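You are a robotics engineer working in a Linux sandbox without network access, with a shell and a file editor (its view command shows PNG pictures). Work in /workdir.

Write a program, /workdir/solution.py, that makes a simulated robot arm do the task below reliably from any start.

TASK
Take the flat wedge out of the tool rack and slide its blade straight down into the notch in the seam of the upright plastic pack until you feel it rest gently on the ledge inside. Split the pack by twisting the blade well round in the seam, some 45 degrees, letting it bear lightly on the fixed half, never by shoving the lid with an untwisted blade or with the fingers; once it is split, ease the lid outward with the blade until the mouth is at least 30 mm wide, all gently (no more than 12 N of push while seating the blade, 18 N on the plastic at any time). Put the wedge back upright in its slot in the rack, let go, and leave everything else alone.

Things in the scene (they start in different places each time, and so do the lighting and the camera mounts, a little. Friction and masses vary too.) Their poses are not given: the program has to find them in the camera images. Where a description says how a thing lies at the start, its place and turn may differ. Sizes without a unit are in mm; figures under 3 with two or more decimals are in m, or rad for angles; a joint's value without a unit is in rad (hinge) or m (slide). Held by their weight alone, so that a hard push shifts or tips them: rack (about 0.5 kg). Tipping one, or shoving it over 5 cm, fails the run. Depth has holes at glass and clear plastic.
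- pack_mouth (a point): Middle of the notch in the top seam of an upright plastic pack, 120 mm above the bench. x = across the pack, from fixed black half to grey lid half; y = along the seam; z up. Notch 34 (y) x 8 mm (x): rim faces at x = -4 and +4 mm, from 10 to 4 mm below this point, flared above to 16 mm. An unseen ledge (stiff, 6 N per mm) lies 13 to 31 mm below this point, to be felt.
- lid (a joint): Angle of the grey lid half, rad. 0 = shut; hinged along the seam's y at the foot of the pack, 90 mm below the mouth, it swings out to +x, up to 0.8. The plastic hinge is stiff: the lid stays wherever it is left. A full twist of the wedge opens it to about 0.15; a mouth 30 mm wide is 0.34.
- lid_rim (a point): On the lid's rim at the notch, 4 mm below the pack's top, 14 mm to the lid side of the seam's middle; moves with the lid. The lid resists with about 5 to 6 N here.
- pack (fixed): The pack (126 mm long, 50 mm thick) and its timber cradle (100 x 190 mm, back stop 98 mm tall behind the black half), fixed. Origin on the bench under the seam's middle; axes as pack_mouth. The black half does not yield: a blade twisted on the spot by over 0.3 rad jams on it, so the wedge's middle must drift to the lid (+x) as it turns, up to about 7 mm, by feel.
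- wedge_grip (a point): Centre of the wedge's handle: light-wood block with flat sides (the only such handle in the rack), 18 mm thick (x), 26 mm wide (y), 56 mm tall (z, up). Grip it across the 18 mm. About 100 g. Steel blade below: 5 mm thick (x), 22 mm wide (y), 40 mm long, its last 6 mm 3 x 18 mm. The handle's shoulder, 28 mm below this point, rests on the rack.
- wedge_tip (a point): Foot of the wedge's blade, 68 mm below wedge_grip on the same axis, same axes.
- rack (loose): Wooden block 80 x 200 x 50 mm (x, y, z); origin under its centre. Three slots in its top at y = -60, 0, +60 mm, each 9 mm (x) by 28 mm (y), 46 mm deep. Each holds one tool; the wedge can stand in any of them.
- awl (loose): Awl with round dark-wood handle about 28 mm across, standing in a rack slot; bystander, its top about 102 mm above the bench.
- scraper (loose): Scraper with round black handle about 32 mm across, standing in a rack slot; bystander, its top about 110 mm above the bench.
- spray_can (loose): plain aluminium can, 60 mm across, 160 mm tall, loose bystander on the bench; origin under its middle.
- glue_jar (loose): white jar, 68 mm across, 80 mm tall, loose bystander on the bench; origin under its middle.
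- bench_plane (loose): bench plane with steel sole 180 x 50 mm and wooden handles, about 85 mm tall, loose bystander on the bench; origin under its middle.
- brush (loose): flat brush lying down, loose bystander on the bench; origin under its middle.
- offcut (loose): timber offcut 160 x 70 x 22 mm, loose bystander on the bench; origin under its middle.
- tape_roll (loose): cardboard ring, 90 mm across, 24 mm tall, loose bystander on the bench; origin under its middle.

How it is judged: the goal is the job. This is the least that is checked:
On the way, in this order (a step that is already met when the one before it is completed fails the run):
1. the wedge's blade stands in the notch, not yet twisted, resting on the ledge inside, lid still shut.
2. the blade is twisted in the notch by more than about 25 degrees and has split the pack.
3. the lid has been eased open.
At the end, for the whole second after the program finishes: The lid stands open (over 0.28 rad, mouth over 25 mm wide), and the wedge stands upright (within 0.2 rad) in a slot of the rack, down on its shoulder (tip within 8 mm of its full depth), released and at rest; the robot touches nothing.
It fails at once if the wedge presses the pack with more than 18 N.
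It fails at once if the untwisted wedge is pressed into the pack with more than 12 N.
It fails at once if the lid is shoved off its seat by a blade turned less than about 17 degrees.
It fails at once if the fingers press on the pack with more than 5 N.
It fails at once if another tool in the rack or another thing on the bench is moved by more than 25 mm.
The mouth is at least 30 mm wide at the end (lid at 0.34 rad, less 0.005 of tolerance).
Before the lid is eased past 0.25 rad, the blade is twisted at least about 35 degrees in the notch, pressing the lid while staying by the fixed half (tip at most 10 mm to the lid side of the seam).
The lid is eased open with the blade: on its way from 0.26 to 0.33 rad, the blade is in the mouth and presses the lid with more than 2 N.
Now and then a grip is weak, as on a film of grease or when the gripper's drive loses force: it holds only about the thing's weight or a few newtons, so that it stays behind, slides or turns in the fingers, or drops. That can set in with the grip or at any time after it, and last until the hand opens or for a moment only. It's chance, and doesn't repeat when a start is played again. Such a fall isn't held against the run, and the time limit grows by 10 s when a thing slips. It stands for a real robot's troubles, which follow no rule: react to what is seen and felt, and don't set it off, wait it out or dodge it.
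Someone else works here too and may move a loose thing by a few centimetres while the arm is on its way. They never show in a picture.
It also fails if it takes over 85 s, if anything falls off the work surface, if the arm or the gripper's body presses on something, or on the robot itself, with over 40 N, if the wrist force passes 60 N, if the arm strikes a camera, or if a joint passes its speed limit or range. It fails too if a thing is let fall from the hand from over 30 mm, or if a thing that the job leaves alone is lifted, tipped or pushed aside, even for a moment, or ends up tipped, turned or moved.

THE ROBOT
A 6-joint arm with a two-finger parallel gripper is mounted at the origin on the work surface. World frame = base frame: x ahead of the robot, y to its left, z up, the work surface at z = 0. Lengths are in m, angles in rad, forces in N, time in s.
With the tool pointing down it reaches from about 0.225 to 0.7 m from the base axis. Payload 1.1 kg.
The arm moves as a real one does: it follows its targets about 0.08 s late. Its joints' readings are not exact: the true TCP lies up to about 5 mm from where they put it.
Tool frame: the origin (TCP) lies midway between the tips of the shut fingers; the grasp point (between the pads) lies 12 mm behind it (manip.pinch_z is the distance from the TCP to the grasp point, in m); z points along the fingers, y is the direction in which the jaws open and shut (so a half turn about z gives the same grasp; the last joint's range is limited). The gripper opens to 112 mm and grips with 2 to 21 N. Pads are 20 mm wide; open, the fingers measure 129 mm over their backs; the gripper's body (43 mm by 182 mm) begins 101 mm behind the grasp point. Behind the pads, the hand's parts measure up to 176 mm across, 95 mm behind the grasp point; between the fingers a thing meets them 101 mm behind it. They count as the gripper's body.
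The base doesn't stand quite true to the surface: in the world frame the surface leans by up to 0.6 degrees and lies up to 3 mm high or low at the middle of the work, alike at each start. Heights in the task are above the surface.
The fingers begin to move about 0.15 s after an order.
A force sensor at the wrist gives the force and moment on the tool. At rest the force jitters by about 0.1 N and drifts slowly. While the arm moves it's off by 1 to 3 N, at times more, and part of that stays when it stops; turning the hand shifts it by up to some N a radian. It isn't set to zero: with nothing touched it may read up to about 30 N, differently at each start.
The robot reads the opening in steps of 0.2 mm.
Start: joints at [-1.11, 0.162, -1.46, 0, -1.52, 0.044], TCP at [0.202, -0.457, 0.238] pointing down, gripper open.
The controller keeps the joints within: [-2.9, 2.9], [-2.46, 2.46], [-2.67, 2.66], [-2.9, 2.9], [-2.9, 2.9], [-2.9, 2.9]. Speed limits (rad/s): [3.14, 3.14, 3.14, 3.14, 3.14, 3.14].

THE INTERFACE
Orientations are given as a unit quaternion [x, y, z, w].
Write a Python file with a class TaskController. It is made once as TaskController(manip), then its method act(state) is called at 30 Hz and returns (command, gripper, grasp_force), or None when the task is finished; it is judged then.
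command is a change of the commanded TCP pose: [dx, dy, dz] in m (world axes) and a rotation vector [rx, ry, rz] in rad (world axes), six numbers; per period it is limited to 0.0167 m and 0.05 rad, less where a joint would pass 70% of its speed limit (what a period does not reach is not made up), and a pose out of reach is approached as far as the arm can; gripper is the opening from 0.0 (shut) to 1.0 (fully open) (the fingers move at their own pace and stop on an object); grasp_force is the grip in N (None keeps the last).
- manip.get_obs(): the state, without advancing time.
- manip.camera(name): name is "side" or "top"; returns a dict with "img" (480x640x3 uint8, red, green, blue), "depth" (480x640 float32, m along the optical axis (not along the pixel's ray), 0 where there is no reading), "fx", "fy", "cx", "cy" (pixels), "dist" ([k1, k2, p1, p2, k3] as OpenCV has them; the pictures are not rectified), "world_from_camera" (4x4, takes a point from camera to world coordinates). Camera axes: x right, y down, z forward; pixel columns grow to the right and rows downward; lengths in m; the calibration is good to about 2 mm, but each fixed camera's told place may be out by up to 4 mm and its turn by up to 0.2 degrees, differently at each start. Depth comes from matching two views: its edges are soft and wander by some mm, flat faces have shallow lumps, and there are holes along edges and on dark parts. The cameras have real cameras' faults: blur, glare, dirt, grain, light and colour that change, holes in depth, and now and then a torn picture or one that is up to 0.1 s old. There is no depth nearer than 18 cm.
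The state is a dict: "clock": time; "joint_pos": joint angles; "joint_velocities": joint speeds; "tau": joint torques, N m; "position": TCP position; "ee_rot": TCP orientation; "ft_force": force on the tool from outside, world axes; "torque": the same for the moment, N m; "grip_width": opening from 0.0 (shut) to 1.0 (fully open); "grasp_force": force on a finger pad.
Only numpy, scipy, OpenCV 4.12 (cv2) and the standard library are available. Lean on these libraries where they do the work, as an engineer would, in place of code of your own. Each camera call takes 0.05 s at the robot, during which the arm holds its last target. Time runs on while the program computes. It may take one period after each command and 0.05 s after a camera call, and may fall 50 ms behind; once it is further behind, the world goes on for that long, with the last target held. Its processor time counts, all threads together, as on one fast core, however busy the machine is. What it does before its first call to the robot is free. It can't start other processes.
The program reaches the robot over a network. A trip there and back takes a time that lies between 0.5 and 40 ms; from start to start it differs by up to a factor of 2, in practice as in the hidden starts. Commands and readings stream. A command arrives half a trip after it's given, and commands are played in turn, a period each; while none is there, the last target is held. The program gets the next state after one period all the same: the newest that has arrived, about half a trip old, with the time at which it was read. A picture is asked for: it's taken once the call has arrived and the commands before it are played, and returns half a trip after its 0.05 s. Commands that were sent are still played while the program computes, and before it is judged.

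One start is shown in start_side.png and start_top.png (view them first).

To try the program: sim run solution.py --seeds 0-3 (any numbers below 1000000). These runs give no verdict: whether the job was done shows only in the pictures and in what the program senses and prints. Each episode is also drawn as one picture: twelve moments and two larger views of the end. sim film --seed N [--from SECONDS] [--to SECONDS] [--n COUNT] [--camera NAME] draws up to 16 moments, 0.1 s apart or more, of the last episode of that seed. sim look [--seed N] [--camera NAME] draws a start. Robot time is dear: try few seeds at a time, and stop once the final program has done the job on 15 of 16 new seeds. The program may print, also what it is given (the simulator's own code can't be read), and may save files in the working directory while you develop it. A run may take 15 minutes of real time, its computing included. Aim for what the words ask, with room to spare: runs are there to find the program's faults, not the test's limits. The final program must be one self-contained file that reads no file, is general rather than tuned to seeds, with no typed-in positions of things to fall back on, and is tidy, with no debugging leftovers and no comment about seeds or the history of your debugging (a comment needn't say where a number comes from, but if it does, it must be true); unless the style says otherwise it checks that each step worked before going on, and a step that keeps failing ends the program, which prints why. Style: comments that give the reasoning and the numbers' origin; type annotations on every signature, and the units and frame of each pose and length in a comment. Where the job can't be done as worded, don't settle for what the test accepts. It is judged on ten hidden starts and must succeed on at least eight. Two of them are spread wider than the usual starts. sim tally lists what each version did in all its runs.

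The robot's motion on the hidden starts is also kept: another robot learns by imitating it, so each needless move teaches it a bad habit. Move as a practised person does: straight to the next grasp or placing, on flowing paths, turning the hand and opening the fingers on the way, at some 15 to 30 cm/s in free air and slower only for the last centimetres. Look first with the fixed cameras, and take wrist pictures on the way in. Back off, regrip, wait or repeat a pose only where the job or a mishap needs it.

View /workdir/start_side.png

View /workdir/start_top.png

```bash
cd /workdir; ls -la; sim --help; sim run --help; sim look --help; sim film --help; python3 -V; nproc
```

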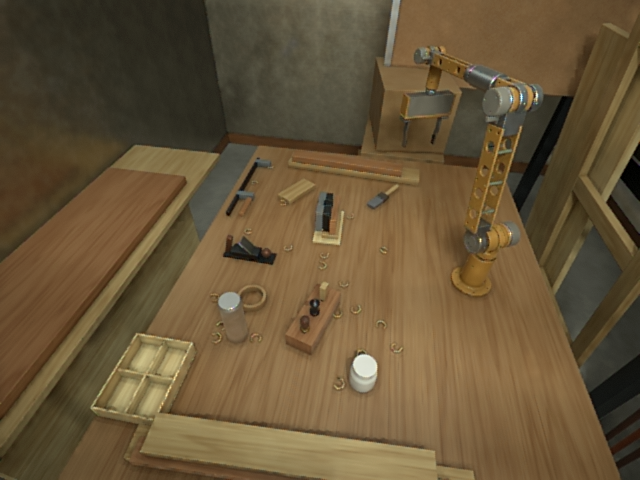

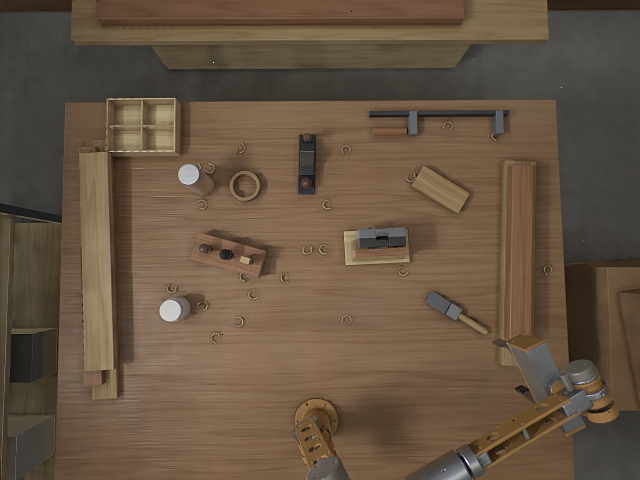

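```text
total 756
drwxr-xr-x  3 agent agent   4096 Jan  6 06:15 .
drwxr-xr-x 23 root  root    4096 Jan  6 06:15 ..
drwxr-xr-x  2 agent agent   4096 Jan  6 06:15 pics
-rw-r--r--  1 agent agent 377035 Jan  1  1970 start_side.png
-rw-r--r--  1 agent agent 377286 Jan  1  1970 start_top.png
usage: sim [-h] {run,look,film,tally} ...

positional arguments:
  {run,look,film,tally}

options:
  -h, --help            show this help message and exit
usage: sim run [-h] [--seeds SEEDS] [--film] program

positional arguments:
  program

options:
  -h, --help     show this help message and exit
  --seeds SEEDS
  --film
usage: sim look [-h] [--seed SEED] [--camera CAMERA]

options:
  -h, --help       show this help message and exit
  --seed SEED
  --camera CAMERA
usage: sim film [-h] [--seed SEED] [--from START] [--to STOP] [--n N]
                [--camera CAMERA]

options:
  -h, --help       show this help message and exit
  --seed SEED
  --from START
  --to STOP
  --n N
  --camera CAMERA
Python 3.13.15
4
```

```bash
cd /workdir; mkdir -p data dev; cat > dev/cap.py <<'E'
import numpy as np, pickle, time, os
class TaskController:
    def __init__(s, manip):
        s.m=manip; s.k=0
    def act(s, st):
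        m=s.m
        out={'st':st}
        for n in ('top','side'):
            out[n]=[m.camera(n) for i in range(3)]
        i=0
        while os.path.exists(f'/workdir/data/c{i}.pkl'): i+=1
        pickle.dump(out,open(f'/workdir/data/c{i}.pkl','wb'))
        print(i, st, [a for a in dir(m) if not a.startswith('_')], m.pinch_z, m.get_obs()['clock'])
        for n in ('top','side'):
            print({k:v for k,v in out[n][0].items() if k not in('img','depth')})
        return None
E
time sim run dev/cap.py --seeds 0-0; ls data pics; sim tally
```

```text
seed 0: ran (1.65 s)
  peaks (forces smoothed over 0.04 s; joint_speed as a share of its limit): {'wrist_N': 0.45, 'joint_speed': 0.0}
  printed:
    0 {'clock': 0.0, 'joint_pos': array([-1.11256712,  0.16476089, -1.46647186,  0.0027299 , -1.5171049 ,
            0.04389606]), 'joint_velocities': array([ 0.00022353, -0.00999668,  0.01492815, -0.00327428, -0.00480388,
           -0.00021966]), 'tau': array([ 6.95930157e-02, -9.91277127e+00,  7.66524370e+00, -3.87294423e-01,
           -4.74310673e-02,  2.76840677e-03]), 'position': array([ 0.20157471, -0.45630263,  0.23386447]), 'ee_rot': array([ 0.83738238, -0.54660545, -0.00220839, -0.00289028]), 'ft_force': array([  5.46896298,  10.60406261, -17.7677187 ]), 'torque': array([ 0.3272389 , -0.01754975,  0.09153568]), 'grasp_force': 0.0, 'grip_width': 1.0008064516129034} ['MotionError', 'camera', 'get_obs', 'pinch_z'] 0.0115 0.35
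    {'fx': 413.08666666666664, 'fy': 413.08666666666664, 'cx': 319.5, 'cy': 239.5, 'dist': array([-0.,  0.,  0.,  0.,  0.]), 'world_from_camera': array([[ 0.01254996, -0.9981836 ,  0.05892366,  0.4382921 ],
           [-0.99991127, -0.01279128, -0.0037201 , -0.00994058],
           [ 0.00446705, -0.05887174, -0.99825556,  1.2500749 ],
           [ 0.        ,  0.        ,  0.        ,  1.        ]])}
    {'fx': 349.21333333333337, 'fy': 349.21333333333337, 'cx': 317.3733333333333, 'cy': 245.17999999999998, 'dist': array([0., 0., 0., 0., 0.]), 'world_from_camera': array([[-9.88143462e-01, -1.06670745e-01,  1.10425768e-01,
             3.81116041e-01],
           [-1.53530973e-01,  6.82497989e-01, -7.14580111e-01,
             8.13105894e-01],
           [ 8.59428244e-04, -7.23061441e-01, -6.90783189e-01,
             8.99118241e-01],
           [ 0.00000000e+00,  0.00000000e+00,  0.00000000e+00,
             1.00000000e+00]])}
1 run
data:
c0.pkl

pics:
version 1, dev/cap.py: 1 runs, on seeds 0; peak wrist force 0 N, highest fall 0 mm, largest shift of a thing to be left alone 0 mm
The program as it stands hasn't run.

real	0m7.424s
user	0m0.038s
sys	0m0.008s
```

```bash
cd /workdir; sed -i '/print(/d;/for n in (.top.,.side.):$/{x;s/^/x/;/xx/{x;d};x}' dev/cap.py; cat dev/cap.py; for s in 1 2 3 4 5 6 7 8 9 10 11; do sim run dev/cap.py --seeds $s-$s | head -1; done; ls data pics
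```

```text
import numpy as np, pickle, time, os
class TaskController:
    def __init__(s, manip):
        s.m=manip; s.k=0
    def act(s, st):
        m=s.m
        out={'st':st}
        for n in ('top','side'):
            out[n]=[m.camera(n) for i in range(3)]
        i=0
        while os.path.exists(f'/workdir/data/c{i}.pkl'): i+=1
        pickle.dump(out,open(f'/workdir/data/c{i}.pkl','wb'))
        return None
seed 1: ran (1.65 s)
seed 2: ran (1.65 s)
seed 3: ran (1.64 s)
seed 4: ran (1.65 s)
seed 5: ran (1.67 s)
seed 6: ran (1.67 s)
seed 7: ran (1.65 s)
seed 8: ran (1.66 s)
seed 9: ran (1.66 s)
seed 10: ran (1.65 s)
seed 11: ran (1.64 s)
data:
c0.pkl
c1.pkl
c10.pkl
c11.pkl
c2.pkl
c3.pkl
c4.pkl
c5.pkl
c6.pkl
c7.pkl
c8.pkl
c9.pkl

pics:
```

```bash
cd /workdir; cat > dev/v1.py <<'E'
import pickle,numpy as np,cv2
T=[];S=[]
for i in range(12):
    d=pickle.load(open(f'data/c{i}.pkl','rb'))
    T.append(d['top'][0]['img'][110:370,130:530,::-1]);S.append(d['side'][0]['img'][150:410,150:550,::-1])
    print(d['top'][0]['world_from_camera'][:3,3],d['side'][0]['world_from_camera'][:3,3],d['top'][0]['dist'],d['top'][0]['fx'],d['side'][0]['fx'])
for n,A in(('T',T),('S',S)):
    cv2.imwrite(f'pics/{n}.png',np.vstack([np.hstack(A[i*4:i*4+4]) for i in range(3)]))
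E
python3 dev/v1.py
```

View /workdir/pics/T.png

View /workdir/pics/S.png

```text
[ 0.4382921  -0.00994058  1.2500749 ] [0.38111604 0.81310589 0.89911824] [-0.  0.  0.  0.  0.] 413.08666666666664 349.21333333333337
[0.44005667 0.00989081 1.23343574] [0.39752006 0.81072459 0.89464537] [-0.  0.  0.  0.  0.] 413.08666666666664 349.21333333333337
[ 0.43611858 -0.0178163   1.23261337] [0.38199805 0.82044457 0.90242581] [-0.  0.  0.  0.  0.] 413.08666666666664 349.21333333333337
[ 0.46539402 -0.0212761   1.26584371] [0.39854387 0.82165183 0.8908526 ] [-0.  0.  0.  0.  0.] 413.08666666666664 349.21333333333337
[ 0.45643825 -0.01886079  1.25818331] [0.37414166 0.82288479 0.89272533] [-0.  0.  0.  0.  0.] 413.08666666666664 349.21333333333337
[ 0.44298906 -0.01023189  1.26528928] [0.38863757 0.81056843 0.91186057] [-0.  0.  0.  0.  0.] 413.08666666666664 349.21333333333337
[ 0.43554034 -0.00601927  1.23058438] [0.38340358 0.83486959 0.88396851] [-0.  0.  0.  0.  0.] 413.08666666666664 349.21333333333337
[ 0.42545515 -0.00980462  1.24155922] [0.37421471 0.80602524 0.89180546] [-0.  0.  0.  0.  0.] 413.08666666666664 349.21333333333337
[0.43916885 0.00518412 1.26614311] [0.40646367 0.8319038  0.89235924] [-0.  0.  0.  0.  0.] 413.08666666666664 349.21333333333337
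[ 0.45255679 -0.0162834   1.24945086] [0.37371893 0.83339617 0.89798491] [-0.  0.  0.  0.  0.] 413.08666666666664 349.21333333333337
[ 0.43529945 -0.0158554   1.25400586] [0.39195067 0.83460519 0.89056844] [-0.  0.  0.  0.  0.] 413.08666666666664 349.21333333333337
[ 0.45159906 -0.00864194  1.26689319] [0.39716838 0.79940288 0.90134358] [-0.  0.  0.  0.  0.] 413.08666666666664 349.21333333333337
```

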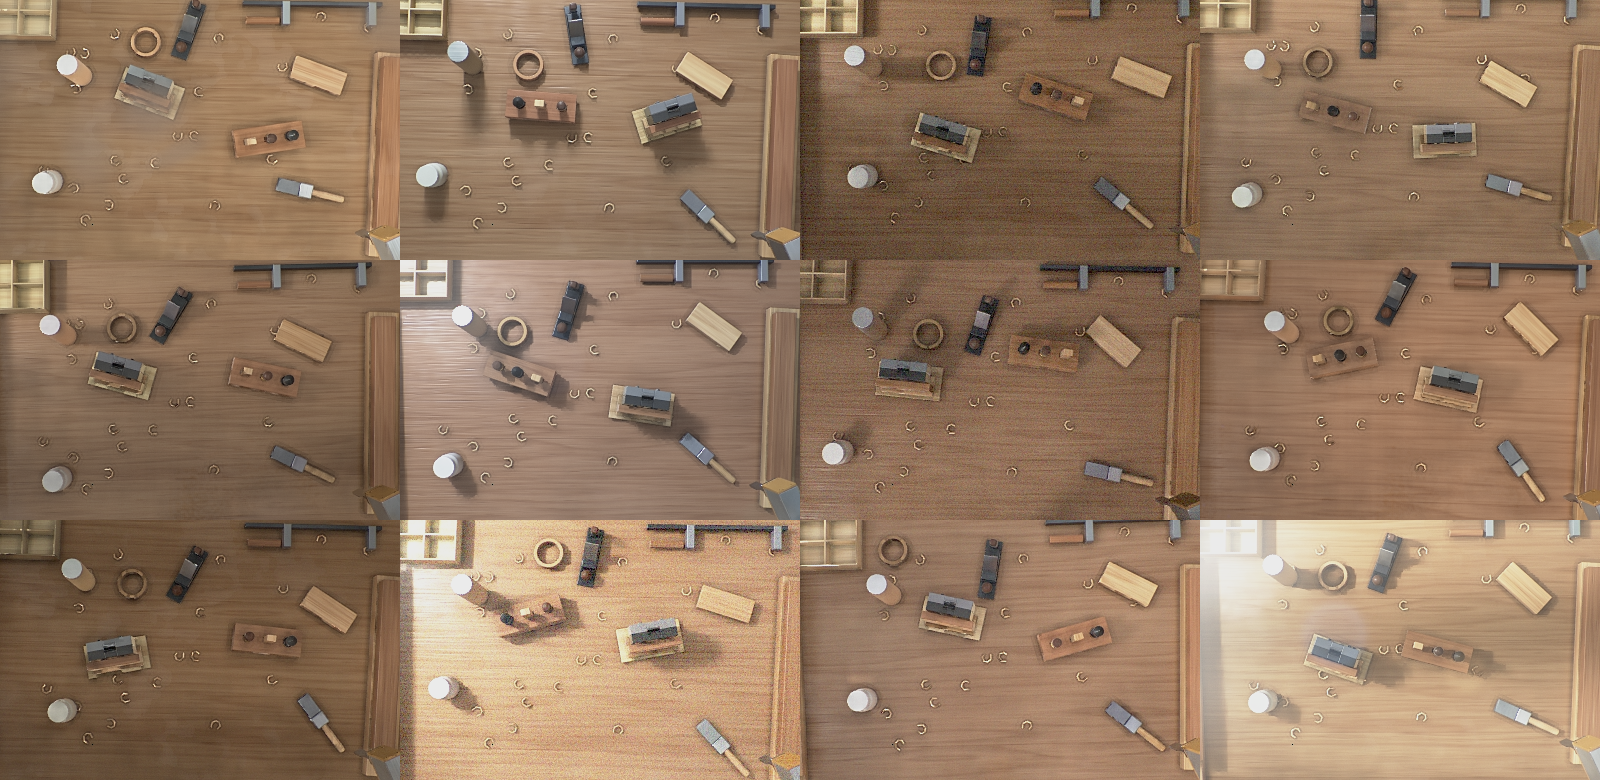

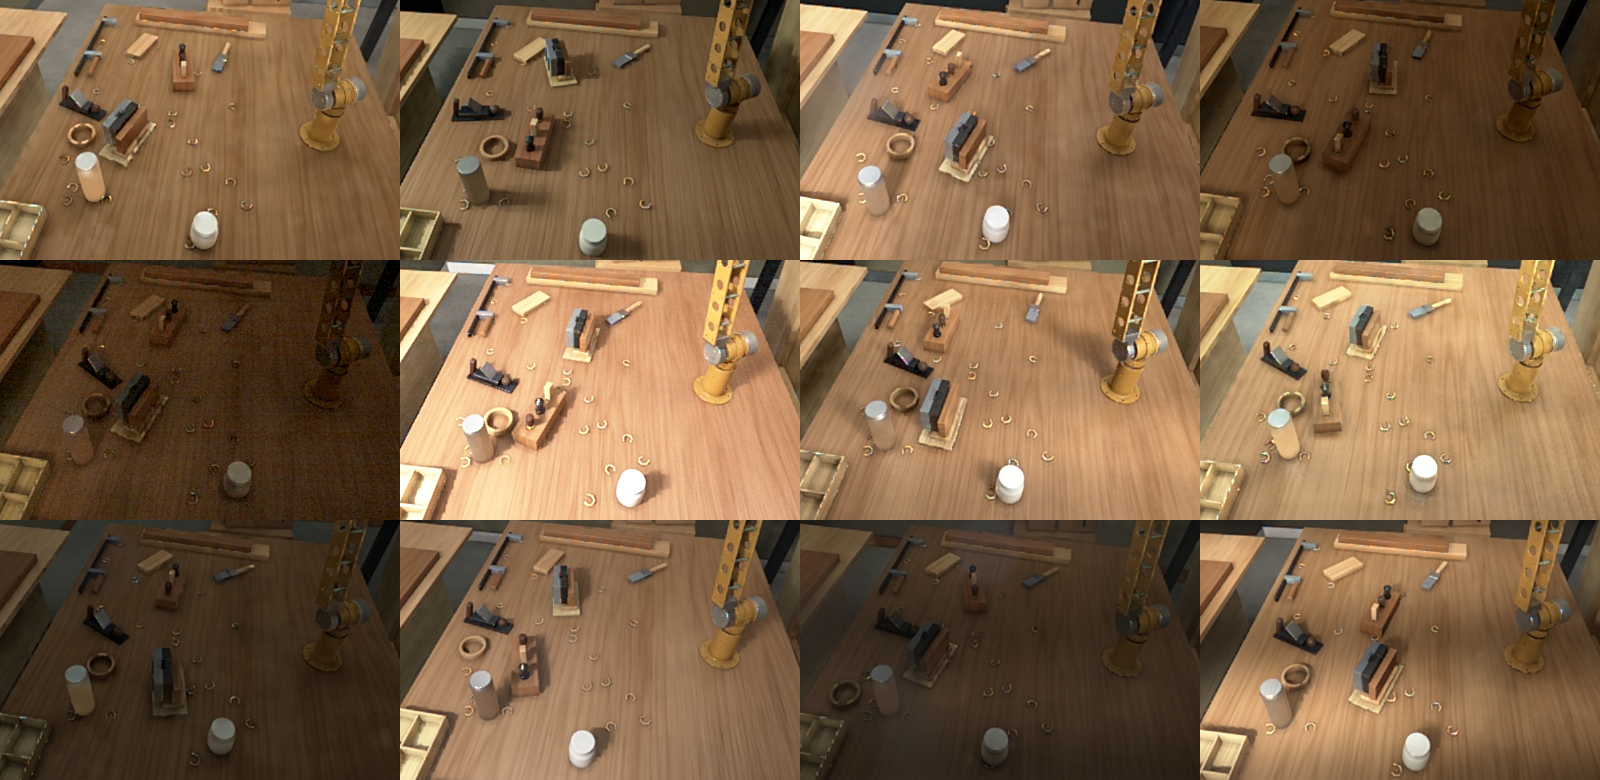

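```bash
cd /workdir; cat > dev/v2.py <<'E'
import pickle,numpy as np,cv2
def cloud(c):
    v,u=np.mgrid[:480,:640];d=c['depth']
    P=np.stack([(u-c['cx'])/c['fx']*d,(v-c['cy'])/c['fy']*d,d],-1)
    T=c['world_from_camera'];return P@T[:3,:3].T+T[:3,3]
rows=[]
for i in (0,3,6,11):
    d=pickle.load(open(f'data/c{i}.pkl','rb'))
    c=d['top'][0];P=cloud(c)
    z=np.clip((P[...,2]+.01)/.15*255,0,255).astype(np.uint8);z=cv2.applyColorMap(z,cv2.COLORMAP_TURBO);z[c['depth']==0]=255
    sl=np.s_[165:280,200:445]
    rows.append(np.hstack([cv2.resize(a[sl],None,fx=4,fy=4,interpolation=k) for a,k in((c['img'][...,::-1],cv2.INTER_CUBIC),(z,0))]))
cv2.imwrite('pics/z.png',np.vstack(rows))
rows=[]
for i in (0,3,6,11):
    d=pickle.load(open(f'data/c{i}.pkl','rb'))
    c=d['side'][0];P=cloud(c)
    z=np.clip((P[...,2]+.01)/.15*255,0,255).astype(np.uint8);z=cv2.applyColorMap(z,cv2.COLORMAP_TURBO);z[c['depth']==0]=255
    sl=np.s_[175:345,240:365]
    rows.append(np.vstack([cv2.resize(a[sl],None,fx=4,fy=4,interpolation=k) for a,k in((c['img'][...,::-1],cv2.INTER_CUBIC),(z,0))]))
cv2.imwrite('pics/zs.png',np.hstack(rows))
E
python3 dev/v2.py
```

View /workdir/pics/z.png

View /workdir/pics/zs.png

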